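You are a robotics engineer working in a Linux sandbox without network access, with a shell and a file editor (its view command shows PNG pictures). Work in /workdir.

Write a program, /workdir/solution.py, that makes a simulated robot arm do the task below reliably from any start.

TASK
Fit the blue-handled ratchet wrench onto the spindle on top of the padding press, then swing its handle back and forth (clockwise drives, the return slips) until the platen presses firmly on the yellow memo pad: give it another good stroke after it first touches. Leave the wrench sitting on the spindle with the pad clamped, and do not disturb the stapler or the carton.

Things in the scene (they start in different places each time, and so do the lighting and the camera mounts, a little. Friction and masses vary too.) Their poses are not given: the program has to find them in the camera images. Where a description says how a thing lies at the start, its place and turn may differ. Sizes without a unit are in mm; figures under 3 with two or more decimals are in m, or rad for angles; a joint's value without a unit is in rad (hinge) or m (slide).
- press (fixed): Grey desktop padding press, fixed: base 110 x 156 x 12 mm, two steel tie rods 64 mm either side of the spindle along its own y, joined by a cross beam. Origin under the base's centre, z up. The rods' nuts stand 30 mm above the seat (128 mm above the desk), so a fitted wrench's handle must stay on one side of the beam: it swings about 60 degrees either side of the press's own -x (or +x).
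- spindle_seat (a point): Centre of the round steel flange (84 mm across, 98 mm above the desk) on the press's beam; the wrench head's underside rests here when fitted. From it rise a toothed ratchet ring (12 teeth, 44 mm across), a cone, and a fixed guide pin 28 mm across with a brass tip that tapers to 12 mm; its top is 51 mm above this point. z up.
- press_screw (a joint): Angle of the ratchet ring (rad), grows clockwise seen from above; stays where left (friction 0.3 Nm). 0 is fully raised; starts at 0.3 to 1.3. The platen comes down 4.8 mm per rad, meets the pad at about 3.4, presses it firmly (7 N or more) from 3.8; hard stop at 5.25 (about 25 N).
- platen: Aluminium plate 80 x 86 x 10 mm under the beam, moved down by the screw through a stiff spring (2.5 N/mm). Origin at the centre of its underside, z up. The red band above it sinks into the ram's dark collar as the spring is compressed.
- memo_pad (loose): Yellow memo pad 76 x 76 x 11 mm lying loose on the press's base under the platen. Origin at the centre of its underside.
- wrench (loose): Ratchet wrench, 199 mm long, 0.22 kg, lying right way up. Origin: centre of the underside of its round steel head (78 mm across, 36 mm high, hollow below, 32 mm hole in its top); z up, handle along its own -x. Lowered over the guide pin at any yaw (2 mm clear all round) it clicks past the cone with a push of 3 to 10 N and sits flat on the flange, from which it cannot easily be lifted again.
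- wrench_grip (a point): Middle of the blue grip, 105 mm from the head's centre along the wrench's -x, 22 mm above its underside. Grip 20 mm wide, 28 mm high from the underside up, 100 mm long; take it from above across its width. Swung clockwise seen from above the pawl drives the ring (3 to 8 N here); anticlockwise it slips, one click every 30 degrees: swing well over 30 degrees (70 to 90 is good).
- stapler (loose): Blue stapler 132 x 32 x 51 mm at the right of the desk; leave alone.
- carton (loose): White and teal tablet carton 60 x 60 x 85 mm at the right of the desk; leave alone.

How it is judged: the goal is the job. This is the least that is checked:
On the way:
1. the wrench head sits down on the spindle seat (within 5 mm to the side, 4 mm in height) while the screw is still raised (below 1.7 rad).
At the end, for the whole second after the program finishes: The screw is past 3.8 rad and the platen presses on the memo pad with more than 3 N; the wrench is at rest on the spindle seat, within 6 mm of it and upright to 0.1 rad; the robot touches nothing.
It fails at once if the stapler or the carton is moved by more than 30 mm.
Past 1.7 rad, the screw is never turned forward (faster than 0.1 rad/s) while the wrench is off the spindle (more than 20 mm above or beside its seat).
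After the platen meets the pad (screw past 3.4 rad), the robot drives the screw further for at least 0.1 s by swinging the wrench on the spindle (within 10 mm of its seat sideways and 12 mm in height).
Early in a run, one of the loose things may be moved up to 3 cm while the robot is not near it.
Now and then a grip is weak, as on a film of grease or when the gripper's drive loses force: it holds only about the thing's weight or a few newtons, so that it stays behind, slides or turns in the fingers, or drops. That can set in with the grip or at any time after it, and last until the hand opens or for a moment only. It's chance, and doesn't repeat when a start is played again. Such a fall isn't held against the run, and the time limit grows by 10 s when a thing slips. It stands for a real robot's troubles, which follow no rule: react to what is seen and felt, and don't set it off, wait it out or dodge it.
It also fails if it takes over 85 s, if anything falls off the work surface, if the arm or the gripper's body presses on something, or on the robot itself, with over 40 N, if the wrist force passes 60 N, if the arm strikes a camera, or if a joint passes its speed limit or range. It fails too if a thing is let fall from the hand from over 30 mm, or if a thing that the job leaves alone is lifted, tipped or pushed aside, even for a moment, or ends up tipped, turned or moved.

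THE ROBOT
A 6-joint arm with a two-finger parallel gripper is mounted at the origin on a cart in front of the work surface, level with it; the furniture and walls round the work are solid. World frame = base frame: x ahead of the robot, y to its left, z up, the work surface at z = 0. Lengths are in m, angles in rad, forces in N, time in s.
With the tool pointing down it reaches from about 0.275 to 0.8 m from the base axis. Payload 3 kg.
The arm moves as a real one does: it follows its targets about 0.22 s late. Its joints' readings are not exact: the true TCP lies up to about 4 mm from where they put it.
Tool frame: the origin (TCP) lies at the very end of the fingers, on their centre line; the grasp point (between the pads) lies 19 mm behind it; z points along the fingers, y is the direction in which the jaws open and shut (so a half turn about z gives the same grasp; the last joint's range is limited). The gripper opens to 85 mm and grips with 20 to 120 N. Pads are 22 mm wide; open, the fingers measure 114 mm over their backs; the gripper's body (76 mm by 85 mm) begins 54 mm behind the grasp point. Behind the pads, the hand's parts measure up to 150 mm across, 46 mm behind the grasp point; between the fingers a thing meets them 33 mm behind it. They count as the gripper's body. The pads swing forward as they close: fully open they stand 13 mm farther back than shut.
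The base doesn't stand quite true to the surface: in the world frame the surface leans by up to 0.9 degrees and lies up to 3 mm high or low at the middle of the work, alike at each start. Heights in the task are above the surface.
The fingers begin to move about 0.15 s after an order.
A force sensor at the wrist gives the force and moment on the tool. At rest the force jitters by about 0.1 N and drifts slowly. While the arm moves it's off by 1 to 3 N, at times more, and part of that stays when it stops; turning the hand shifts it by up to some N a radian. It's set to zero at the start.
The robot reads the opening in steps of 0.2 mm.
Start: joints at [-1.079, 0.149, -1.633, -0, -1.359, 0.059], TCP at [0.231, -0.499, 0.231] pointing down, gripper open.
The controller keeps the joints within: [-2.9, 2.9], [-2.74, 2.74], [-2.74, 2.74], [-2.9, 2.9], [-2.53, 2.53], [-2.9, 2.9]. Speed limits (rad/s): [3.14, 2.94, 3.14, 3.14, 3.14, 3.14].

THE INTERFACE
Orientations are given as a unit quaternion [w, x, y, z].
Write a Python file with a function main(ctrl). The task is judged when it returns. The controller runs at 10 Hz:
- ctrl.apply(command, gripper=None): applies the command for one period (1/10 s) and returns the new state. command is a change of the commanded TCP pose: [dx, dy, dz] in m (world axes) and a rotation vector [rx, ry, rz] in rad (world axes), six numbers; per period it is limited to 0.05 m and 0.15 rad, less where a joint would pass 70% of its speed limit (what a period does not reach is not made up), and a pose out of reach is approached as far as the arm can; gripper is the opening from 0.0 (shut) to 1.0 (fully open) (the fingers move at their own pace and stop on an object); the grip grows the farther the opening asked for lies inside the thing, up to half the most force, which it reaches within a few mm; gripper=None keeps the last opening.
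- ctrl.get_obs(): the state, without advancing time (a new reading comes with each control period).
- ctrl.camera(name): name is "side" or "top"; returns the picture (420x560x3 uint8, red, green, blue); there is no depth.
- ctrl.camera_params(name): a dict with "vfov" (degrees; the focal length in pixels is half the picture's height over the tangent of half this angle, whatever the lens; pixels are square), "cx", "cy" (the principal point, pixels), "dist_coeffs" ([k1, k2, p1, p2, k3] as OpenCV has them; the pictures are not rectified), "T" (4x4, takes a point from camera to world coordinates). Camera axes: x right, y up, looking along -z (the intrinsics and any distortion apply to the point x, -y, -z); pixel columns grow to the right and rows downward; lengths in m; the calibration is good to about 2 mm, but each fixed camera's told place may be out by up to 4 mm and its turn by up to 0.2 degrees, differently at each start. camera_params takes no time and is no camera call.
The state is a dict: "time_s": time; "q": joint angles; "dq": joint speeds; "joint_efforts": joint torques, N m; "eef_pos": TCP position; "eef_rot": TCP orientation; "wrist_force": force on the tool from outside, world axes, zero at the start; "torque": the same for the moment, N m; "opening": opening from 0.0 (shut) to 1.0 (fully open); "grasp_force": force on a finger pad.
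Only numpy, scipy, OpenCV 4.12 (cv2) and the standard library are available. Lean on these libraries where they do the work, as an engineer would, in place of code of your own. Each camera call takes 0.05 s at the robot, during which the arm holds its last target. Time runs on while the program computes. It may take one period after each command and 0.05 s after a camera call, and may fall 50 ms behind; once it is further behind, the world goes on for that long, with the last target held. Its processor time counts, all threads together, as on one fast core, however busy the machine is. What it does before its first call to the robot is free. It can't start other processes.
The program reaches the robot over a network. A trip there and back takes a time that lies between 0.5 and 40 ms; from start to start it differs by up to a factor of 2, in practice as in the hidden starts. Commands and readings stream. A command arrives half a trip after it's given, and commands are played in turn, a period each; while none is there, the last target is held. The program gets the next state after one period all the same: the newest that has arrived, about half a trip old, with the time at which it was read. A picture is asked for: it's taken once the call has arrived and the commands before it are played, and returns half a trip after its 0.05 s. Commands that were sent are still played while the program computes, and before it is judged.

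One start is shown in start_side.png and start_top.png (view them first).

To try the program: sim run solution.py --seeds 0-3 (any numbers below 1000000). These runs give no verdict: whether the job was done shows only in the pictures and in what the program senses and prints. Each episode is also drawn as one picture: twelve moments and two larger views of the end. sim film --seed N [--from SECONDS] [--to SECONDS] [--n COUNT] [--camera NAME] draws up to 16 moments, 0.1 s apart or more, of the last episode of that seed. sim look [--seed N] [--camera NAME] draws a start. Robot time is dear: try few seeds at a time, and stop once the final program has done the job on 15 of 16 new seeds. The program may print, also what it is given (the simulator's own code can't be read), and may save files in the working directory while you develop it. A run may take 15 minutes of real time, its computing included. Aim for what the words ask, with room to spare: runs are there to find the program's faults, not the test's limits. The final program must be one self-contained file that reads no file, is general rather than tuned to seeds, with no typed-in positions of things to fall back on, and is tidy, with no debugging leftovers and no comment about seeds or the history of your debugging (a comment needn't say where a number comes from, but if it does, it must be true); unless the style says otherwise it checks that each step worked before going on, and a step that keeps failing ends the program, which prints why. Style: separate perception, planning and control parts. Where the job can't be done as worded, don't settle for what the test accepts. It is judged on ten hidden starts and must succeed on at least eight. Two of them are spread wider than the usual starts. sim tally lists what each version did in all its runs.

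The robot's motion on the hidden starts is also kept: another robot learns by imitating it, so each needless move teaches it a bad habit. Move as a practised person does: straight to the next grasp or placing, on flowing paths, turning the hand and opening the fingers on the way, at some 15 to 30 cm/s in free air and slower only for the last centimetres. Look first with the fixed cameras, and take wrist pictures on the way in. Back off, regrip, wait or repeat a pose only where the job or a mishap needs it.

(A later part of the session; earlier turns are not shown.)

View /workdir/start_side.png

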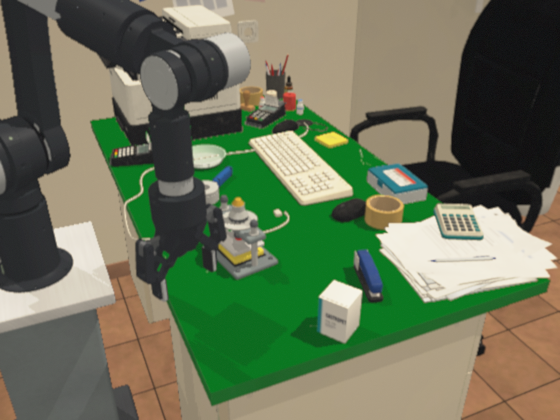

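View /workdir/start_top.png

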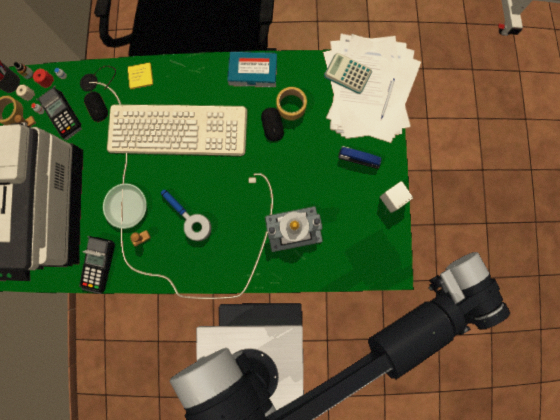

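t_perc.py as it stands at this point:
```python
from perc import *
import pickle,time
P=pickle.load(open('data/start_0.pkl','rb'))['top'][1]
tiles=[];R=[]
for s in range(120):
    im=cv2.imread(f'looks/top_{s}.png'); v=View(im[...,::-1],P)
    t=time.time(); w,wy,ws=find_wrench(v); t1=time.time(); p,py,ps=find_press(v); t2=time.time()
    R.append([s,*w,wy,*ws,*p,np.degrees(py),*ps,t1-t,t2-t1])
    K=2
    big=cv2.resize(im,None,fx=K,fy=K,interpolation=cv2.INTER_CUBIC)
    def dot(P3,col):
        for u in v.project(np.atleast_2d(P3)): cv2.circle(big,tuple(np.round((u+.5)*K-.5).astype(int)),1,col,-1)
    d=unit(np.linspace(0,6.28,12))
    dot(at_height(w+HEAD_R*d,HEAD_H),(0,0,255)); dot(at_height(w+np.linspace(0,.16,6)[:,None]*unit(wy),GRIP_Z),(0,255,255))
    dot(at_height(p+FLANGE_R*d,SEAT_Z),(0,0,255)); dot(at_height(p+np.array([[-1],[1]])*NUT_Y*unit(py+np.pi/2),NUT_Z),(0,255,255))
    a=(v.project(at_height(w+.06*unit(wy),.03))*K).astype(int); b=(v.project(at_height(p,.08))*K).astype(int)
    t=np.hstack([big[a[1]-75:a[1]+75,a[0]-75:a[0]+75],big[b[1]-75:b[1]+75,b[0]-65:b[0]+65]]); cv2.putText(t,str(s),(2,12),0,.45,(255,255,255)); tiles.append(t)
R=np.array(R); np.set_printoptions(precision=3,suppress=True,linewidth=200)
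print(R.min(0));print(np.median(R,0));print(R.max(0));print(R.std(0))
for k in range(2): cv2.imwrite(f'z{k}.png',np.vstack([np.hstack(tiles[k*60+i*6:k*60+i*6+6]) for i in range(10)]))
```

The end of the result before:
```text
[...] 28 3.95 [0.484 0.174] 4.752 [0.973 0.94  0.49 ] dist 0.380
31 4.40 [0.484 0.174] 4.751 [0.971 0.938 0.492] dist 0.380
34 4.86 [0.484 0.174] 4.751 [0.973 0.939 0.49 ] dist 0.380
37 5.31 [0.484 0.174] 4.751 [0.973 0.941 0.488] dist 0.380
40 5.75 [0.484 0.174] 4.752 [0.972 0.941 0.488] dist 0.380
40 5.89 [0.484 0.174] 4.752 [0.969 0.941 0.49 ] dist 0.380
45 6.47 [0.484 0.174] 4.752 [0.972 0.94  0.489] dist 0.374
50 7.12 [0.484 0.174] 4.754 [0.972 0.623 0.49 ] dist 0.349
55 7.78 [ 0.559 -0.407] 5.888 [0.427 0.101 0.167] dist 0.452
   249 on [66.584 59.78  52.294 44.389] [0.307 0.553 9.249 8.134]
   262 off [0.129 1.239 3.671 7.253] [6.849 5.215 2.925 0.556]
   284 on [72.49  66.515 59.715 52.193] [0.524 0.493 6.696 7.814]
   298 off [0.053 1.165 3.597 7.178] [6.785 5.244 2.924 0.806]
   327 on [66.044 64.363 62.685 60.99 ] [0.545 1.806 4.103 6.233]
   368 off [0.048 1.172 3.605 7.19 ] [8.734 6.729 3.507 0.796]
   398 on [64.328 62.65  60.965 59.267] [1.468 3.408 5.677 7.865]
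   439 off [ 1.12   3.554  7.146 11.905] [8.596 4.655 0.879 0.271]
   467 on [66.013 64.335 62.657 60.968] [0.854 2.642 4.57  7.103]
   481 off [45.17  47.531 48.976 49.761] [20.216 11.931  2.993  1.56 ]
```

```bash
cd /workdir; cat > solution.py <<'E'
"""Fit the ratchet wrench on the padding press and ratchet the platen onto the memo pad.

Perception finds the press and the wrench in the two fixed cameras, planning chooses the
grasp, the side of the beam and the paths, and control carries them out with force feedback.
Units are m, rad, N and s. A heading is the direction from the wrench's head to its handle.
"""
from collections import namedtuple

import cv2
import numpy as np
from scipy import ndimage
from scipy.spatial.transform import Rotation

# The things
HEAD_R, HOLE_R, HEAD_H = 0.039, 0.016, 0.036
GRIP_FROM, GRIP_TO, GRIP_W, GRIP_H, GRIP_Z = 0.055, 0.160, 0.020, 0.031, 0.022
BASE_HALF, BASE_Z = (0.055, 0.078), 0.010
SEAT_Z, PIN_R, TIP_R, BRASS_Z, PIN_TOP = 0.098, 0.014, 0.006, 0.134, 0.149
PRESS_R, CARTON_H, STAPLER_H = 0.09, 0.085, 0.051
TOOTH = np.radians(30)
SCREW_START, SCREW_TOUCH = (0.3, 1.3), 3.4

# The robot
PERIOD, CAMERA_PAUSE, FULL_OPENING = 0.1, 0.07, 0.085
REACH = (0.30, 0.765)
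LAST_JOINT_RANGE, WRIST_SIDE_OFFSET = 2.84, 0.0325
SENSOR_TO_PADS = 0.16

# How the job is done
SPEED, TURN_SPEED = 0.28, 1.3
GRASP_Z, HOVER_Z = 0.011, 0.165
OPEN, LOOSE = 0.050, 0.025
HALF_SWING = np.radians(41)
NOSE_DOWN = np.radians(1)
MAX_TRIES = 4

Press = namedtuple("Press", "xy yaw")
Wrench = namedtuple("Wrench", "xy heading")


class Mishap(Exception):
    """A step went wrong in a way that can be put right."""


class Slipped(Mishap):
    """The wrench is still between the fingers, but no longer as it was taken."""


class Failure(Exception):
    """The job cannot go on."""


def unit(angle):
    return np.stack([np.cos(angle), np.sin(angle)], -1)


def wrap(angle):
    return (angle + np.pi) % (2 * np.pi) - np.pi


def at_height(xy, z):
    return np.concatenate([xy, np.full(np.shape(xy)[:-1] + (1,), z)], -1)


def grid(*axes):
    return np.stack(np.meshgrid(*axes, indexing="ij"), -1)


def span(half, step):
    return np.arange(-half, half + step / 2, step)


def circle(radius, z, count=40):
    return at_height(radius * unit(np.linspace(0, 2 * np.pi, count, endpoint=False)), z)


def wrench_turn(heading, droop=0.0):
    """Orientation of a wrench whose head hangs down by the angle droop."""
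    return Rotation.from_euler("ZY", [heading + np.pi, droop])


# ------------------------------------------------------------------------------ perception

CELL = 0.003
DESK = grid(np.arange(0.22, 0.85, CELL), np.arange(-0.60, 0.55, CELL))
WRENCH_SEEN = 0.42


class View:
    """One picture with its camera model. The bias is a known error of the model in pixels."""

    def __init__(self, image, params):
        self.image = image.astype(np.float32)
        self.pose = np.asarray(params["T"], float)
        self.focal = image.shape[0] / 2 / np.tan(np.radians(params["vfov"]) / 2)
        self.centre = np.array([params["cx"], params["cy"]])
        self.distortion = np.asarray(params["dist_coeffs"], float)
        self.bias = np.zeros(2)

    def project(self, points):
        local = (points - self.pose[:3, 3]) @ self.pose[:3, :3]
        x, y = -local[..., 0] / local[..., 2], local[..., 1] / local[..., 2]
        k1, k2, p1, p2, k3 = self.distortion
        r2 = x * x + y * y
        radial = 1 + r2 * (k1 + r2 * (k2 + r2 * k3))
        u = x * radial + 2 * p1 * x * y + p2 * (r2 + 2 * x * x)
        v = y * radial + 2 * p2 * x * y + p1 * (r2 + 2 * y * y)
        return np.stack([u, v], -1) * self.focal + self.centre + self.bias

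    def colours(self, xy, z):
        return sample(self.image, self.project(at_height(xy, z)))

    def across_outline(self, points, count, shifts):
        """Colours just inside and just outside a convex body's outline, for each pixel shift."""
        hull = cv2.convexHull(self.project(points).astype(np.float32))[:, 0]
        hull = np.vstack([hull, hull[:1]])
        length = np.r_[0, np.cumsum(np.linalg.norm(np.diff(hull, axis=0), axis=1))]
        along = np.linspace(0, length[-1], count, endpoint=False)
        edge = np.c_[np.interp(along, length, hull[:, 0]), np.interp(along, length, hull[:, 1])]
        tangent = np.roll(edge, -1, 0) - np.roll(edge, 1, 0)
        outward = tangent[:, ::-1] * [1, -1] / np.linalg.norm(tangent, axis=1, keepdims=True)
        edge = edge + shifts[..., None, :]
        return sample(self.image, edge - outward), sample(self.image, edge + outward)


def sample(image, pixels):
    rows = pixels.astype(np.float32).reshape(-1, pixels.shape[-2], 2)
    values = cv2.remap(image, rows, None, cv2.INTER_LINEAR)
    return values.reshape(pixels.shape[:-1] + image.shape[2:])


def ramp(value, low, high):
    return np.clip((value - low) / (high - low), 0, 1)


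def green(colours):
    r, g, b = np.moveaxis(colours, -1, 0)
    return ramp((g - np.maximum(r, b)) / (g + 5), 0.15, 0.45)


def blue(colours):
    r, g, b = np.moveaxis(colours, -1, 0)
    return ramp((b - np.maximum(r, 0.7 * g)) / (b + 15), 0.15, 0.45)


def brass(colours):
    r, g, b = np.moveaxis(colours, -1, 0)
    return ramp((np.minimum(r, 1.5 * g) - b) / (r + 15), 0.35, 0.6) * (r > g)


def grey(colours):
    r, g, b = np.moveaxis(colours, -1, 0)
    high, low = np.maximum(np.maximum(r, g), b), np.minimum(np.minimum(r, g), b)
    return ramp(low / (high + 5), 0.35, 0.6) * ramp(high, 30, 55)


def ring_mean(desk_map, inner, outer):
    cells = np.arange(-int(outer / CELL), int(outer / CELL) + 1)
    radius = CELL * np.linalg.norm(grid(cells, cells), axis=-1)
    kernel = ((radius >= inner) & (radius <= outer)).astype(np.float32)
    return cv2.filter2D(desk_map.astype(np.float32), -1, kernel / kernel.sum())


def peak_centre(places, scores, share=0.85):
    """Weighted mean of the places that score nearly the most."""
    weight = np.maximum(scores - share * scores.max(), 0) + 1e-12
    return np.tensordot(weight, places, weight.ndim) / weight.sum()


def find_press(top):
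    """The brass tip in its grey surround gives the place, the base's outline the turn."""
    colours = top.colours(DESK, BRASS_Z)
    score = ring_mean(brass(colours), 0, 0.011) * ring_mean(grey(colours), 0.020, 0.036)
    if score.max() < 0.55:
        return None
    xy = DESK[np.unravel_index(score.argmax(), score.shape)]
    patch = xy + grid(span(0.02, 0.001), span(0.02, 0.001))
    xy = peak_centre(patch, brass(top.colours(patch, BRASS_Z)), share=0)

    yaws = np.radians(np.arange(-90.0, 90.0))
    along, across = unit(yaws)[:, None], unit(yaws + np.pi / 2)[:, None]

    def desk_share(margin):
        a, b = np.add(BASE_HALF, margin)
        t = np.linspace(-0.9, 0.9, 15)
        edge = np.vstack([grid([-a, a], t * b).reshape(-1, 2), grid(t * a, [-b, b]).reshape(-1, 2)])
        return green(top.colours(xy + edge[:, :1] * along + edge[:, 1:] * across, BASE_Z)).mean(-1)

    fit = desk_share(0.005) - desk_share(-0.004)
    x, y = peak_centre(unit(2 * yaws), fit)
    return Press(xy, np.arctan2(y, x) / 2)


def find_heading(top, xy, z):
    """Heading of the blue grip from a head at xy, and how well the grip shows (0 to 1)."""
    headings = np.radians(np.arange(0.0, 360.0))
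    axis = xy + np.linspace(GRIP_FROM + 0.01, GRIP_TO - 0.01, 14)[:, None] * unit(headings)[:, None]
    across = unit(headings + np.pi / 2)[:, None]
    stripes = [blue(top.colours(axis + side * across, z + GRIP_Z)).mean(-1)
               for side in (-0.014, -0.007, 0, 0.007, 0.014)]
    fit = np.dot([-1 / 2, 1 / 3, 1 / 3, 1 / 3, -1 / 2], stripes)
    x, y = peak_centre(unit(headings), fit, share=0.7)
    return np.arctan2(y, x), fit.max()


def find_wrench(top):
    """Search the whole desk for a grey ring with a blue grip beside it."""
    steel = grey(top.colours(DESK, HEAD_H))
    ring = ring_mean(steel, 0.020, 0.035) - (ring_mean(steel, 0, 0.012) + ring_mean(steel, 0.046, 0.054)) / 2
    peaks = (ring == ndimage.maximum_filter(ring, 9)) & (ring > 0.45)
    for xy in DESK[peaks][np.argsort(-ring[peaks])[:5]]:
        heading, shown = find_heading(top, xy, 0)
        if shown > 0.45:
            offsets = grid(span(0.006, 0.0005), span(0.006, 0.0005))
            fit = wrench_fit(top, wrench_turn(heading), at_height(xy, 0), at_height(offsets, 0), 0.25)
            xy = xy + peak_centre(offsets, fit, share=0.95)
            return Wrench(xy, find_heading(top, xy, 0)[0])
    return None


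def wrench_fit(view, turn, origin, offsets, resolution=0.5):
    """How well the wrench's edges match the picture (0 to 1) when it is moved by each offset."""
    slope = (view.project(origin + 0.001 * np.eye(3)) - view.project(origin)) / 0.001
    moves = offsets @ slope
    reach = resolution * np.ceil(np.abs(moves).max((*range(moves.ndim - 1),)) / resolution + 1)
    shifts = grid(span(reach[0], resolution), span(reach[1], resolution))

    def edges(points, count):
        return view.across_outline(origin + turn.apply(points), count, shifts)

    def votes(contrast):
        return np.tanh(np.maximum(contrast, 0) / 0.3).sum(-1)

    def brighter(a, b):
        return votes((a[..., 0] - b[..., 0]) / (a[..., 0] + b[..., 0] + 40))

    rim = circle(HEAD_R, HEAD_H)
    score = brighter(*edges(rim, 36)) + brighter(*edges(circle(HOLE_R, HEAD_H), 16)[::-1])
    inside, outside = edges(np.vstack([rim, circle(HEAD_R, 0)]), 36)
    score += votes(np.abs(inside - outside) @ np.ones(3) / ((inside + outside) @ np.ones(3) + 75))
    grip = grid([-GRIP_TO, -GRIP_FROM], [-GRIP_W / 2, GRIP_W / 2], [0, GRIP_H]).reshape(-1, 3)
    inside, outside = edges(grip, 32)
    score += np.maximum(blue(inside) - blue(outside), 0).sum(-1)
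    return sample((score.T / 120).astype(np.float32), (moves + reach) / resolution)


def camera_bias(view, press):
    """Pixel shift that makes this camera agree on the pin's place; None if the tip is hidden."""
    tip = at_height(press.xy, 0) + np.vstack([circle(PIN_R, BRASS_Z), circle(TIP_R, PIN_TOP)])
    shifts = grid(span(8, 0.25), span(8, 0.25))
    inside, outside = view.across_outline(tip, 20, shifts)
    fit = (brass(inside) - brass(outside)).mean(-1)
    return peak_centre(shifts, fit) if fit.max() > 0.75 else None


def track_wrench(view, wrench):
    """Where the lying wrench is now, if it may have been shifted; None if it does not show."""
    offsets = grid(span(0.038, 0.001), span(0.038, 0.001))
    fit = wrench_fit(view, wrench_turn(wrench.heading), at_height(wrench.xy, 0), at_height(offsets, 0), 1.0)
    if fit.max() < WRENCH_SEEN:
        return None
    shift = peak_centre(offsets, fit, share=0.95)
    return wrench if np.linalg.norm(shift) < 0.005 else Wrench(wrench.xy + shift, wrench.heading)


def head_error(views, turn, origin):
    """Offset of the held wrench from where it is believed to be; None if it does not show there."""
    offsets = grid(span(0.022, 0.0005), span(0.022, 0.0005), span(0.006, 0.0015))
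    fits = [wrench_fit(view, turn, origin, offsets) for view in views]
    fits = [fit for fit in fits if fit.max() > WRENCH_SEEN]
    if not fits:
        return None
    log_odds = 60 * sum(fits) - 0.5 * ((offsets / [0.007, 0.007, 0.002]) ** 2).sum(-1)
    best = np.unravel_index(log_odds.argmax(), log_odds.shape)
    if min(fit[best] for fit in fits) < WRENCH_SEEN - 0.08:
        return None
    return peak_centre(offsets, np.exp(log_odds - log_odds.max()), share=0.1)


def hangs_down(view, heading, pivot, arm_length):
    """Whether the picture shows the wrench swung down about the pads rather than level."""
    offsets = at_height(grid(span(0.02, 0.002), span(0.02, 0.002)), 0)
    fits = []
    for droop in np.radians([0, 20, 35, 50, 65]):
        turn = wrench_turn(heading, droop)
        fits.append(wrench_fit(view, turn, pivot + turn.apply([arm_length, 0, -GRIP_Z]), offsets, 1.0).max())
        if fits[0] > WRENCH_SEEN:
            return False
    return max(fits) > max(WRENCH_SEEN - 0.05, fits[0] + 0.08)


def sits_flat(side, press, heading):
    """Whether the wrench lies level on the spindle's seat."""
    offsets = grid(span(0.004, 0.001), span(0.002, 0.001), span(0.002, 0.001))
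    fit = wrench_fit(side, wrench_turn(heading), at_height(press.xy, SEAT_Z), offsets)
    return fit.max() > WRENCH_SEEN - 0.06


class Clutter:
    """Distances to whatever may stand on the desk as high as the stapler or the carton."""

    def __init__(self, top, wrench):
        local = (DESK - wrench.xy) @ unit(wrench.heading + np.array([0, np.pi / 2])).T
        own = (np.linalg.norm(local, axis=-1) < HEAD_R + 0.008) | (
            (local[..., 0] > 0) & (local[..., 0] < GRIP_TO + 0.008) & (np.abs(local[..., 1]) < GRIP_W))
        taken = ~own & (green(top.colours(DESK, 0)) < 0.5)
        self.distances = []
        for height in (STAPLER_H, CARTON_H):
            taken &= green(top.colours(DESK, height)) < 0.5
            solid = cv2.morphologyEx(taken.astype(np.uint8), cv2.MORPH_OPEN, np.ones((5, 5), np.uint8))
            self.distances.append(CELL * cv2.distanceTransform(1 - solid, cv2.DIST_L2, 5))

    def distance(self, xy, tall):
        return sample(self.distances[tall], ((xy - DESK[0, 0]) / CELL)[..., ::-1])


# -------------------------------------------------------------------------------- planning
# A hand pose is [x, y, z, yaw, tilt]: the tool points down, tipped by tilt about its own y.

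Plan = namedtuple("Plan", "grasp_yaw flip middle fit_heading fit_yaw")


def hand_turn(pose):
    return Rotation.from_euler("ZXY", [pose[3], np.pi, pose[4]])


def neutral_yaw(xy):
    """The hand's yaw at which the last joint is in the middle of its range."""
    return np.arctan2(xy[1], xy[0]) + np.arcsin(WRIST_SIDE_OFFSET / np.linalg.norm(xy))


def choose_grip_distance(wrench, clutter):
    """Distance from the head at which to grasp: near the head unless the hand needs more room."""
    axes = unit(wrench.heading + np.array([0, np.pi / 2]))
    fingers, knuckles, body = (
        grid(np.linspace(-a, a, 5), np.linspace(-b, b, 15)).reshape(-1, 2) @ axes
        for a, b in ((0.012, 0.050), (0.018, 0.072), (0.038, 0.043)))
    distances = np.arange(0.080, 0.136, 0.005)
    centres = (wrench.xy + distances[:, None] * axes[0])[:, None]
    room = np.hstack([clutter.distance(centres + fingers, tall=False),
                      clutter.distance(centres + np.vstack([knuckles, body]), tall=True)])
    merit = np.minimum(room.min(1), 0.015) - 0.05 * (room < 0.002).mean(1) - 0.1 * distances
    return distances[merit.argmax()]


def plan_job(hand_yaw, wrench, press, distance):
    """Choose the side of the beam and the way round of the hand that need the least turning."""
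    grasp_neutral = neutral_yaw(wrench.xy + distance * unit(wrench.heading))
    options = []
    for middle, flip in ((press.yaw, 0.0), (press.yaw + np.pi, np.pi)):
        swing = middle + HALF_SWING * np.linspace(-1, 1, 9)
        radii = np.linalg.norm(press.xy + distance * unit(swing), axis=1)
        out_of_reach = max(0, REACH[0] - radii.min(), radii.max() - REACH[1])
        joint = wrap(wrench.heading - flip - grasp_neutral)
        askew = max(0, abs(joint) - LAST_JOINT_RANGE)
        grasp_yaw = grasp_neutral + np.clip(joint, -LAST_JOINT_RANGE, LAST_JOINT_RANGE)
        # With the handle towards the robot's left, the arm hides the head from neither camera.
        fit_heading = max(swing[[0, -1]], key=np.sin)
        fit_yaw = fit_heading - flip
        cost = 0.5 * abs(grasp_yaw - hand_yaw) + abs(fit_yaw - grasp_yaw) + 30 * askew + 400 * out_of_reach
        options.append((cost, Plan(grasp_yaw, flip, middle, fit_heading, fit_yaw)))
    return min(options)[1]


class Path:
    """A sum of smooth moves from a start pose; moves that overlap in time round the corners."""

    def __init__(self, start):
        self.start, self.moves = np.array(start, float), []

    def add(self, change, begin, duration, blend=0.6):
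        self.moves.append((np.asarray(change, float), begin, duration, min(blend, duration / 2)))
        return self

    @property
    def duration(self):
        return max(begin + duration for _, begin, duration, _ in self.moves)

    def at(self, time):
        pose = self.start
        for change, begin, duration, blend in self.moves:
            t = np.clip(np.asarray(time) - begin, 0, duration)
            done = self._run_up(t, blend) - self._run_up(t - duration + blend, blend)
            pose = pose + np.multiply.outer(done / (duration - blend), change)
        return pose

    @staticmethod
    def _run_up(t, blend):
        """Distance gone when the speed rises smoothly from 0 to 1 within the time blend."""
        s = np.clip(t, 0, blend)
        return s / 2 - blend / (2 * np.pi) * np.sin(np.pi * s / blend) + np.maximum(t - blend, 0)


def rise(height):
    return np.array([0, 0, height, 0, 0])


def travel_time(change, speed=SPEED):
    return max(np.linalg.norm(change[:3]) / speed, abs(change[3]) / TURN_SPEED) + 0.55


def direct_path(start, goal, speed=SPEED):
    return Path(start).add(goal - start, 0, travel_time(goal - start, speed))


def keeps_clear(path, footprint, press, ends):
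    """Whether the hand passes over the press and the clutter, except straight above the ends."""
    poses = path.at(np.arange(0, path.duration, 0.05))
    along, across = unit(poses[:, 3])[:, None], unit(poses[:, 3] + np.pi / 2)[:, None]

    def corners(xy, x_axis, y_axis):
        return xy + footprint[:, :1] * x_axis + footprint[:, 1:] * y_axis

    points = corners(poses[:, None, :2], along, across)
    near_press = np.linalg.norm(points - press.xy, axis=-1).min(1) < PRESS_R + 0.025
    floor = np.where(near_press, PIN_TOP + 0.02, CARTON_H + 0.03)
    for end in ends:
        resting = corners(end[:2], unit(end[3]), unit(end[3] + np.pi / 2))
        floor[np.linalg.norm(points - resting, axis=-1).max(1) < 0.008] = -np.inf
    return bool(np.all(poses[:, 2] >= floor))


def reach_path(start, goal, press):
    """Quickest flowing path of the empty hand that comes straight down on the goal."""
    footprint = grid([-0.03, 0.03], [-0.06, 0, 0.06]).reshape(-1, 2)
    paths = []
    for via in np.arange(0.15, 0.26, 0.025):
        across = np.r_[goal[:2], via, goal[3:]] - start
        t_across, t_down = travel_time(across), travel_time(rise(via - goal[2]), 0.2) + 0.1
        for overlap in np.arange(0.9, -0.05, -0.1):
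            path = Path(start).add(across, 0, t_across)
            path.add(rise(goal[2] - via), max(t_across - overlap, 0), t_down)
            if keeps_clear(path, footprint, press, [goal]):
                paths.append(path)
                break
    if not paths:
        raise Failure("there is no clear way to the wrench")
    return min(paths, key=lambda path: path.duration)


def carry_path(start, goal, footprint, press):
    """Lift, and set off towards the goal as early as the things around allow."""
    lift = rise(goal[2] - start[2])
    for delay in np.arange(0.2, 1.6, 0.1):
        path = Path(start).add(lift, 0, travel_time(lift, 0.25))
        path.add(goal - start - lift, delay, travel_time(goal - start - lift))
        if keeps_clear(path, footprint, press, [start]):
            break
    return path


class Screw:
    """Follows the screw's angle from the handle's swing and the torque that it takes.

    The pawl's catch shows as a step in the torque, which gives the angle driven. Once the
    platen is on the pad the torque grows from stroke to stroke, which gives the start angle.
    """
    CATCH_TORQUE = 0.22
    GROWTH = 0.22  # share by which the torque grows per rad past the touch
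    NOISE = 0.04

    def __init__(self):
        self.driven = 0.0
        self.tooth = None  # heading at which the pawl bears on the tooth it last drove
        self.strokes = []
        self.heading, self.caught = None, False

    def feel(self, heading, torque):
        previous, self.heading = self.heading, heading
        if previous is None:
            return
        if heading > previous + 0.01:
            self.caught = False
        elif heading < previous and torque > self.CATCH_TORQUE:
            if self.caught:
                if previous - heading > 0.015:
                    self.strokes[-1].append((heading, self.driven + self.tooth - heading, torque))
            elif previous - heading > 0.01:
                catch = (heading + previous) / 2
                if self.tooth is not None:
                    catch = self.tooth + TOOTH * round((catch - self.tooth) / TOOTH)
                self.tooth, self.caught = catch, True
                self.strokes.append([])
            if self.caught:
                self.driven += self.tooth - heading
                self.tooth = heading

    def start_angle(self):
        """Mean of the start angles, weighted by how well each explains the torques felt."""
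        starts = np.arange(0, 1.7, 0.02)
        misfit = ((starts - np.clip(starts, *SCREW_START)) / 0.08) ** 2
        strokes = [np.array(stroke[::-1]).T for stroke in self.strokes if len(stroke) > 2]
        for heading in np.arange(-HALF_SWING, HALF_SWING, 0.1):
            felt = np.array([(np.interp(heading, h, driven), np.interp(heading, h, torque))
                             for h, driven, torque in strokes if h[0] <= heading <= h[-1]])
            if len(felt) > 1:
                squeeze = np.maximum(starts[:, None] + felt[:, 0] - SCREW_TOUCH, 0)
                unloaded = np.log(felt[:, 1] / (1 + self.GROWTH * squeeze))
                misfit += len(felt) * unloaded.var(1) / self.NOISE ** 2
        return np.average(starts, weights=np.exp((misfit.min() - misfit) / 2))

    def past_touch(self):
        return self.start_angle() + self.driven - SCREW_TOUCH


# --------------------------------------------------------------------------------- control

class Arm:
    """Keeps the commanded hand pose and gives the readings."""

    def __init__(self, ctrl):
        self.ctrl = ctrl
        self.state = ctrl.get_obs()
        self.pose = np.r_[self.position, self.yaw_near(neutral_yaw(self.position[:2])), 0.0]

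    @property
    def position(self):
        return np.array(self.state["eef_pos"])

    @property
    def turn(self):
        return Rotation.from_quat(np.roll(self.state["eef_rot"], -1))

    @property
    def force(self):
        return np.array(self.state["wrist_force"])

    @property
    def moment(self):
        return np.array(self.state["torque"])

    @property
    def opening(self):
        return self.state["opening"] * FULL_OPENING

    @property
    def squeeze(self):
        return self.state["grasp_force"]

    def yaw_near(self, yaw):
        x, y, _ = self.turn.apply([1, 0, 0])
        return yaw + wrap(np.arctan2(y, x) - yaw)

    def step(self, pose, opening=None):
        """Command one period towards the pose, staying inside the controller's own limits."""
        change = pose - self.pose
        last_joint = abs(neutral_yaw(pose[:2]) - neutral_yaw(self.pose[:2]) - change[3])
        excess = max(1, np.linalg.norm(change[:3]) / 0.048, np.linalg.norm(change[3:]) / 0.148, last_joint / 0.2)
        pose = self.pose + change / excess
        turn = (hand_turn(pose) * hand_turn(self.pose).inv()).as_rotvec()
        gripper = None if opening is None else opening / FULL_OPENING
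        self.state = self.ctrl.apply(np.r_[pose[:3] - self.pose[:3], turn], gripper=gripper)
        self.pose = pose

    def hold(self, periods, opening=None):
        for _ in range(periods):
            self.step(self.pose, opening)

    def halt(self):
        """Take back the part of the command that the arm has not yet followed."""
        self.step(np.r_[self.position, self.yaw_near(self.pose[3]), self.pose[4]])

    def follow(self, path, opening=None, check=None, looks=()):
        """Play a path. Each look is a pair (is it due at this pose, what to do then)."""
        time, looks = 0.0, list(looks)
        while time < path.duration - 1e-6 or np.abs(path.at(time) - self.pose).max() > 1e-6:
            time += PERIOD
            look = looks.pop(0)[1] if looks and looks[0][0](path.at(time)) else None
            if look:
                time += CAMERA_PAUSE
            self.step(path.at(time), opening)
            if check:
                check()
            if look:
                look(time)

    def move(self, goal, speed=SPEED, **options):
        self.follow(direct_path(self.pose, goal, speed), **options)

    def guard(self, limit, what):
        """A check that stops the arm when the force has changed by more than the limit."""
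        rest = self.force

        def check():
            if np.linalg.norm(self.force - rest) > limit:
                self.halt()
                raise Mishap(what)
        return check


class Job:
    """The steps of the task, each with its check, and the ways to recover."""

    def __init__(self, ctrl):
        self.ctrl, self.arm = ctrl, Arm(ctrl)
        self.home = self.arm.pose.copy()
        self.press = self.side_bias = self.wrench = self.clutter = None
        self.plan = self.distance = self.grasp_pose = None
        self.head_in_hand = None  # the head's centre in the tool frame
        self.axis = None  # the spindle's place as the arm's own readings have it
        self.screw = Screw()

    def look(self, name):
        view = View(self.ctrl.camera(name), self.ctrl.camera_params(name))
        self.arm.state = self.ctrl.get_obs()
        if name == "side":
            if self.side_bias is None:
                self.side_bias = camera_bias(view, self.press)
            if self.side_bias is not None:
                view.bias = self.side_bias
        return view

    def run(self):
        self.survey()
        fitted = False
        for _ in range(MAX_TRIES):
            try:
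                if fitted:
                    self.press_home()
                else:
                    self.pick_up()
                    self.carry()
                    self.fit()
                self.ratchet()
                self.let_go()
                return
            except Mishap as mishap:
                print(f"Mishap: {mishap}.")
                if isinstance(mishap, Slipped):
                    self.lay_down()
                fitted = self.find_again()
        raise Failure(f"the job went wrong {MAX_TRIES} times")

    def survey(self):
        top = self.look("top")
        self.press, self.wrench = find_press(top), find_wrench(top)
        if self.press is None or self.wrench is None:
            raise Failure(f"the {'press' if self.press is None else 'wrench'} is not to be seen")
        self.clutter = Clutter(top, self.wrench)
        self.axis = self.press.xy
        self.look("side")

    def aim_grasp(self):
        self.distance = choose_grip_distance(self.wrench, self.clutter)
        xy = self.wrench.xy + self.distance * unit(self.wrench.heading)
        if self.plan is None:
            self.plan = plan_job(self.arm.pose[3], self.wrench, self.press, self.distance)
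        yaw = neutral_yaw(xy) + np.clip(self.plan.grasp_yaw - neutral_yaw(xy), -LAST_JOINT_RANGE, LAST_JOINT_RANGE)
        self.grasp_pose = np.r_[xy, GRASP_Z, yaw, 0]

    def pick_up(self):
        """Reach for the grip, looking on the way in case the wrench has been shifted."""
        arm, self.plan = self.arm, None
        self.aim_grasp()
        path = reach_path(arm.pose, self.grasp_pose, self.press)

        def within(distance):
            return lambda pose: np.linalg.norm(pose[:3] - self.grasp_pose[:3]) < distance

        def track(*cameras):
            def look(time):
                seen = next(filter(None, (track_wrench(self.look(name), self.wrench) for name in cameras)), None)
                if seen is not None and seen is not self.wrench:
                    aimed, self.wrench = self.grasp_pose, seen
                    self.aim_grasp()
                    path.add(self.grasp_pose - aimed, time, 0.5)
            return look

        arm.follow(path, OPEN, arm.guard(12, "the hand met something on its way to the wrench"),
                   [(within(0.30), track("top")), (within(0.15), track("side", "top"))])
        arm.hold(1)
        self.close_on_grip()
        head = at_height(arm.position[:2] - self.distance * unit(arm.pose[3] + self.plan.flip),
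                         arm.position[2] - GRASP_Z)
        self.head_in_hand = arm.turn.inv().apply(head - arm.position)

    def close_on_grip(self):
        for _ in range(2):
            for _ in range(8):
                self.arm.hold(1, 0.0)
                if self.arm.squeeze > 40:
                    break
            if abs(self.arm.opening - GRIP_W) > 0.005:
                raise Mishap("the fingers did not close on the grip")
            if self.arm.squeeze > 40:
                return
            print("The grip is weak: taking hold again.")
            self.arm.hold(5, OPEN)
        raise Mishap("the grip stays weak")

    def check_hold(self):
        if self.arm.opening < GRIP_W - 0.008:
            raise Mishap("the wrench has left the fingers")
        if self.arm.squeeze < 25 or self.arm.opening > GRIP_W + 0.004:
            raise Slipped("the grip has gone weak")

    def over_pin(self, height):
        """Hand pose that puts the underside of the head on the spindle's axis at this height."""
        # A slight tip towards the head makes sure that its far side, with the pawl, goes right down.
        pose = np.r_[0, 0, 0, self.plan.fit_yaw, NOSE_DOWN * np.cos(self.plan.flip)]
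        pose[:3] = at_height(self.press.xy, height) - hand_turn(pose).apply(self.head_in_hand)
        return pose

    def head(self):
        return self.arm.position + self.arm.turn.apply(self.head_in_hand)

    def heading(self):
        return self.arm.yaw_near(self.arm.pose[3]) + self.plan.flip

    def wrench_footprint(self):
        along = np.array([-HEAD_R, 0, GRIP_TO / 2, GRIP_TO]) - self.distance
        return grid(along * np.cos(self.plan.flip), [-HEAD_R, HEAD_R]).reshape(-1, 2)

    def carry(self):
        arm = self.arm
        path = carry_path(arm.pose, self.over_pin(HOVER_Z), self.wrench_footprint(), self.press)
        free = arm.guard(12, "the wrench met something on its way")

        def check():
            self.check_hold()
            try:
                free()
            except Mishap as mishap:
                raise Slipped(mishap) from None

        def nearing_press(pose):
            head = pose[:3] + hand_turn(pose).apply(self.head_in_hand)
            return head[2] > 0.12 and np.linalg.norm(head[:2] - self.press.xy) < 0.19

        def check_level(_):
            side = self.look("side")
            pivot = self.head() + at_height(self.distance * unit(self.heading()), GRIP_Z)
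            if hangs_down(side, self.heading(), pivot, self.distance):
                raise Slipped("the wrench has swung down in the fingers")

        arm.follow(path, check=check, looks=[(nearing_press, check_level)])
        arm.hold(2)

    def fit(self):
        """Line the head up on the pin by sight, lower it by feel and loosen the fingers."""
        arm = self.arm
        views = [self.look("side"), self.look("top")]
        self.check_hold()
        error = head_error(views, wrench_turn(self.heading(), NOSE_DOWN), self.head())
        if error is None:
            raise Slipped("the wrench is not where it was in the fingers")
        self.head_in_hand += arm.turn.inv().apply(error * [1, 1, 0])

        rest = arm.force
        pose = self.over_pin(SEAT_Z + 0.020)
        across = (pose - arm.pose) * [1, 1, 0, 1, 1]
        path = Path(arm.pose).add(across, 0, 0.4).add(pose - arm.pose - across, 0, 0.9, 0.4)
        descent = iter(path.at(np.arange(PERIOD, path.duration - 0.15, PERIOD)))
        for _ in range(60):
            push, gap = arm.force - rest, self.head()[2] - SEAT_Z
            if push[2] > 5 and gap > 0.030:
                arm.halt()
                raise Slipped("the head does not go over the pin")
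            if (push[2] > 7 and gap < 0.005) or gap < -0.007:
                break
            pose = next(descent, None)
            if pose is None:
                sideways = np.linalg.norm(push[:2])
                yielding = push[:2] * np.clip(7e-5 * (sideways - 2.5), 0, 0.001) / max(sideways, 1e-6)
                sinking = np.clip(0.2 * gap, 0.001, 0.003) * np.clip(1 - (push[2] + sideways - 4) / 8, -0.3, 1)
                pose = arm.pose + np.r_[yielding, -sinking, 0, 0]
            arm.step(pose)
        else:
            raise Mishap("the head sticks on the spindle")

        self.axis = arm.position[:2] - self.distance * unit(self.heading())
        arm.step(self.on_handle(self.plan.fit_heading, arm.position[2] + 0.001), LOOSE)
        arm.hold(3)
        if not sits_flat(self.look("side"), self.press, self.heading()):
            raise Mishap("the wrench does not sit flat on the seat")

    def on_handle(self, heading, z):
        return np.r_[self.axis + self.distance * unit(heading), z, heading - self.plan.flip, 0]

    def ratchet(self):
        """Swing the handle, held loosely, until the screw is a good stroke past the touch."""
        arm, screw, middle = self.arm, self.screw, self.plan.middle
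        z, rest = arm.pose[2], arm.moment
        good_stroke, aim, idle = 2 * TOOTH, 1.3, 2 * HALF_SWING - 2 * TOOTH

        def feel():
            moment, heading = arm.moment - rest, self.heading()
            torque = moment[2] + self.distance * (moment[:2] @ unit(heading)) / SENSOR_TO_PADS
            # If the fingers are forced apart, the handle lags behind the hand.
            screw.feel(heading - middle + (arm.opening - LOOSE) / 2 / self.distance, torque)
            return abs(torque) < 1.3

        def swing(goal, speed):
            """Swing to an angle from the middle; False if something stops the handle."""
            start = arm.pose[3] + self.plan.flip - middle
            path = Path([start]).add([goal - start], 0, abs(goal - start) / speed + 0.4, 0.4)
            for angle, in path.at(np.arange(PERIOD, path.duration + PERIOD / 2, PERIOD)):
                arm.step(self.on_handle(middle + angle, z))
                if not feel():
                    back = 0.08 * np.sign(start - goal)
                    for _ in range(3):
                        arm.step(self.on_handle(self.heading() + back, z))
                    return False
            return True

        for _ in range(10):
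            wanted = min(aim - screw.past_touch(), good_stroke)
            last = wanted < good_stroke
            clicks = np.ceil(wanted / TOOTH - 1e-6) * TOOTH
            start, end = clicks + idle - HALF_SWING, clicks - wanted - HALF_SWING
            if abs(arm.pose[3] + self.plan.flip - middle - start) > 0.05 and not swing(start, 1.35):
                raise Mishap("the handle does not swing back")
            before = screw.driven
            if not swing(end, 1.1):
                if screw.past_touch() > 0.4:
                    print("The screw is at its stop.")
                    return
                raise Mishap("the handle is blocked")
            if last or screw.past_touch() + screw.heading - end > good_stroke:
                for _ in range(3):
                    arm.hold(1)
                    feel()
                if screw.driven - before > wanted - 0.2:
                    return
            if screw.driven - before < 0.05:
                raise Mishap("the pawl does not catch")
        raise Failure("the platen does not reach the pad")

    def let_go(self):
        heading = self.heading()
        self.arm.hold(2, LOOSE + 0.012)
        self.arm.move(self.arm.pose + rise(0.07))
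        if not sits_flat(self.look("side"), self.press, heading):
            raise Mishap("the wrench has not stayed on the seat")
        print(f"Done: the screw is about {self.screw.past_touch():.1f} rad past the platen's first touch.")

    def lay_down(self):
        """Lay a slipped wrench back where it was, on an arc that lets a hanging head settle flat."""
        arm, rest_pose = self.arm, self.grasp_pose
        radius = self.distance + HEAD_R + 0.015
        towards_head = -unit(rest_pose[3] + self.plan.flip)

        def on_arc(angle):
            return rest_pose + np.r_[radius * (1 - np.cos(angle)) * towards_head, radius * np.sin(angle), 0, 0]

        def holding():
            if arm.opening < GRIP_W - 0.008:
                raise Mishap("the wrench has left the fingers")

        try:
            if np.linalg.norm(arm.pose[:2] - rest_pose[:2]) > 0.02:
                steepest = np.radians(55)
                over = np.r_[on_arc(steepest)[:2], HOVER_Z + 0.07, rest_pose[3:]]
                path = carry_path(arm.pose, over, self.wrench_footprint(), self.press)
                path.add(on_arc(steepest) - over, path.duration - 0.4, 1.2)
                arm.follow(path, check=holding)
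            else:
                steepest = np.arcsin(np.clip((arm.pose[2] - GRASP_Z) / radius, 0.02, 0.82))
            offset, rest = arm.pose - on_arc(steepest), arm.force
            arc = Path([steepest]).add([-steepest], 0, 0.6 + 1.8 * steepest)
            for angle, in arc.at(np.arange(PERIOD, arc.duration + 0.35, PERIOD)):
                arm.step(on_arc(angle) + offset * angle / steepest)
                holding()
                if np.linalg.norm(arm.force - rest) > 25:
                    arm.halt()
                    break
        except Mishap as mishap:
            print(f"Mishap: {mishap}.")

    def find_again(self):
        """Open, draw back out of the top camera's way and find the wrench; True if on the spindle."""
        arm = self.arm
        arm.hold(4, OPEN)
        away = np.r_[self.home[:2] - arm.pose[:2], 0, self.home[3] - arm.pose[3], 0]
        up = np.r_[0, 0, self.home[2] - arm.pose[2], 0, -arm.pose[4]]
        share = min(0.3 / max(np.linalg.norm(away[:2]), 1e-6), 1)
        delay = max(0.1, (PIN_TOP - arm.pose[2]) / SPEED + 0.3)
        arm.follow(Path(arm.pose).add(up, 0, travel_time(up)).add(share * away, delay, travel_time(share * away)))
        for _ in range(2):
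            arm.hold(2)
            top = self.look("top")
            heading, shown = find_heading(top, self.press.xy, SEAT_Z - 0.01)
            if shown > 0.5:
                self.wrench = Wrench(self.press.xy, heading)
                return True
            self.wrench = find_wrench(top)
            if self.wrench is not None:
                return False
            arm.move(self.home)
        raise Failure("the wrench is lost, or does not lie flat")

    def press_home(self):
        """Push a wrench that hangs on the spindle down with the fingertips; take its handle again."""
        arm, heading = self.arm, self.wrench.heading
        flip = 0.0 if abs(wrap(heading - self.press.yaw)) < np.pi / 2 else np.pi
        middle = self.press.yaw + flip
        heading = middle + wrap(heading - middle)
        self.plan = self.plan._replace(flip=flip, middle=middle)
        if not sits_flat(self.look("side"), self.press, heading):
            over_rim = np.r_[self.axis - 0.030 * unit(heading), PIN_TOP + 0.03, heading - flip, 0]
            arm.move(over_rim, opening=0.0)
            arm.hold(2)
            rest = arm.force
            while (arm.force - rest)[2] < 10 and arm.pose[2] > SEAT_Z + HEAD_H - 0.012:
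                gap = arm.position[2] - SEAT_Z - HEAD_H
                arm.step(arm.pose - rise(np.clip(0.12 * gap, 0.0008, 0.003)))
            arm.halt()
            arm.move(over_rim)
        goal = self.on_handle(heading, SEAT_Z + GRASP_Z)
        arm.follow(reach_path(arm.pose, goal, self.press), OPEN, arm.guard(12, "the hand met the handle"))
        arm.hold(5, LOOSE)
        if not sits_flat(self.look("side"), self.press, self.heading()):
            raise Mishap("the wrench does not sit flat on the seat")


def main(ctrl):
    try:
        Job(ctrl).run()
    except Failure as failure:
        print(f"Stopped: {failure}.")
E
cat > t5.py <<'E'
from solution import *
import pickle,time
np.set_printoptions(precision=3,suppress=True,linewidth=200)
P=pickle.load(open('data/start_0.pkl','rb'))['top'][1]
home=np.array([.2306,-.499,.2307,-1.138,0]); R=[];tiles=[]
for s in range(120):
    im=cv2.imread(f'looks/top_{s}.png'); v=View(im[...,::-1],P)
    t=time.time(); w=find_wrench(v); p=find_press(v); c=Clutter(v,w); D=choose_grip_distance(w,c); pl=plan_job(home[3],w,p,D); t1=time.time()
    g=np.r_[w.xy+D*unit(w.heading),GRASP_Z,pl.grasp_yaw,0]; path=reach_path(home,g,p); t2=time.time()
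    ax=unit(w.heading+np.array([0,np.pi/2])); kn=grid(np.linspace(-.018,.018,5),np.linspace(-.072,.072,15)).reshape(-1,2)@ax+g[:2]
    room=c.distance(kn[None],True).min()
    R.append([D,room,pl.flip,pl.grasp_yaw,pl.fit_yaw-pl.grasp_yaw,wrap(w.heading-pl.flip-pl.grasp_yaw),path.duration,np.degrees(p.yaw),t1-t,t2-t1])
    if D>.081 or room<.03:
        print(s,np.array(R[-1])); K=3; big=cv2.resize(im,None,fx=K,fy=K,interpolation=cv2.INTER_CUBIC)
        for u in v.project(at_height(kn,.085)): cv2.circle(big,tuple(np.round((u+.5)*K).astype(int)),1,(0,0,255),-1)
        a=(v.project(g[:3])*K).astype(int); t=big[a[1]-150:a[1]+150,a[0]-150:a[0]+150].copy(); cv2.putText(t,str(s),(2,14),0,.5,(255,255,255)); tiles.append(t)
R=np.array(R); print(R.min(0),R.mean(0),R.max(0),sep='\n')
while len(tiles)%6: tiles.append(tiles[0]*0)
cv2.imwrite('z.png',np.vstack([np.hstack(tiles[i:i+6]) for i in range(0,len(tiles),6)]))
E
python3 t5.py
```

View /workdir/z.png

```text
9 [ 0.08   0.     0.    -1.117  1.968  0.     3.646  7.764  0.058  0.003]
10 [ 0.115  0.018  0.    -0.084  0.653  0.     2.894 -8.418  0.052  0.001]
12 [  0.08    0.026   0.     -0.773   1.292   0.      3.503 -11.294   0.047   0.002]
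14 [ 0.08   0.014  0.     1.223 -0.29   0.     3.475 12.439  0.046  0.002]
32 [ 0.08   0.027  3.142 -1.499  0.698  0.     3.558 -4.922  0.05   0.003]
35 [ 0.08   0.013  3.142 -1.491  0.996  0.     3.546 12.68   0.045  0.001]
37 [ 0.08   0.     3.142 -1.64   1.008  0.     3.655  4.803  0.047  0.001]
40 [  0.08    0.      3.142  -1.966   1.015   0.      4.099 -13.521   0.046   0.001]
42 [0.08  0.024 0.    0.25  0.554 0.    2.93  5.095 0.05  0.001]
45 [0.08  0.028 0.    0.703 0.184 0.    3.216 9.821 0.043 0.001]
49 [ 0.135  0.015  0.     1.136 -0.385  0.     2.944  2.013  0.045  0.001]
61 [ 0.08   0.012  0.     1.205 -0.362  0.     3.559  7.296  0.046  0.002]
63 [ 0.08   0.001  3.142 -0.556 -0.168  0.     3.976 -0.531  0.045  0.002]
64 [ 0.08   0.03   3.142  0.017 -0.825  0.     3.939 -5.258  0.047  0.001]
70 [ 0.08   0.005  0.    -0.024  0.953  0.     2.455 12.254  0.046  0.001]
71 [ 0.105  0.015  0.     0.89  -0.111  0.     2.954  3.615  0.043  0.001]
80 [ 0.08   0.021  0.    -1.062  1.837  0.     3.718  3.384  0.047  0.001]
107 [0.08  0.001 0.    0.037 0.829 0.    2.352 8.637 0.051 0.001]
110 [ 0.08   0.018  0.    -1.295  1.991  0.     3.966 -1.128  0.041  0.003]
[  0.08    0.      0.     -1.966  -1.914  -0.      2.298 -14.344   0.039   0.001]
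[ 0.081  0.077  1.545 -0.432  0.434  0.     3.303 -0.587  0.047  0.002]
[ 0.135  0.158  3.142  1.223  2.701  0.     4.105 14.391  0.064  0.003]
```

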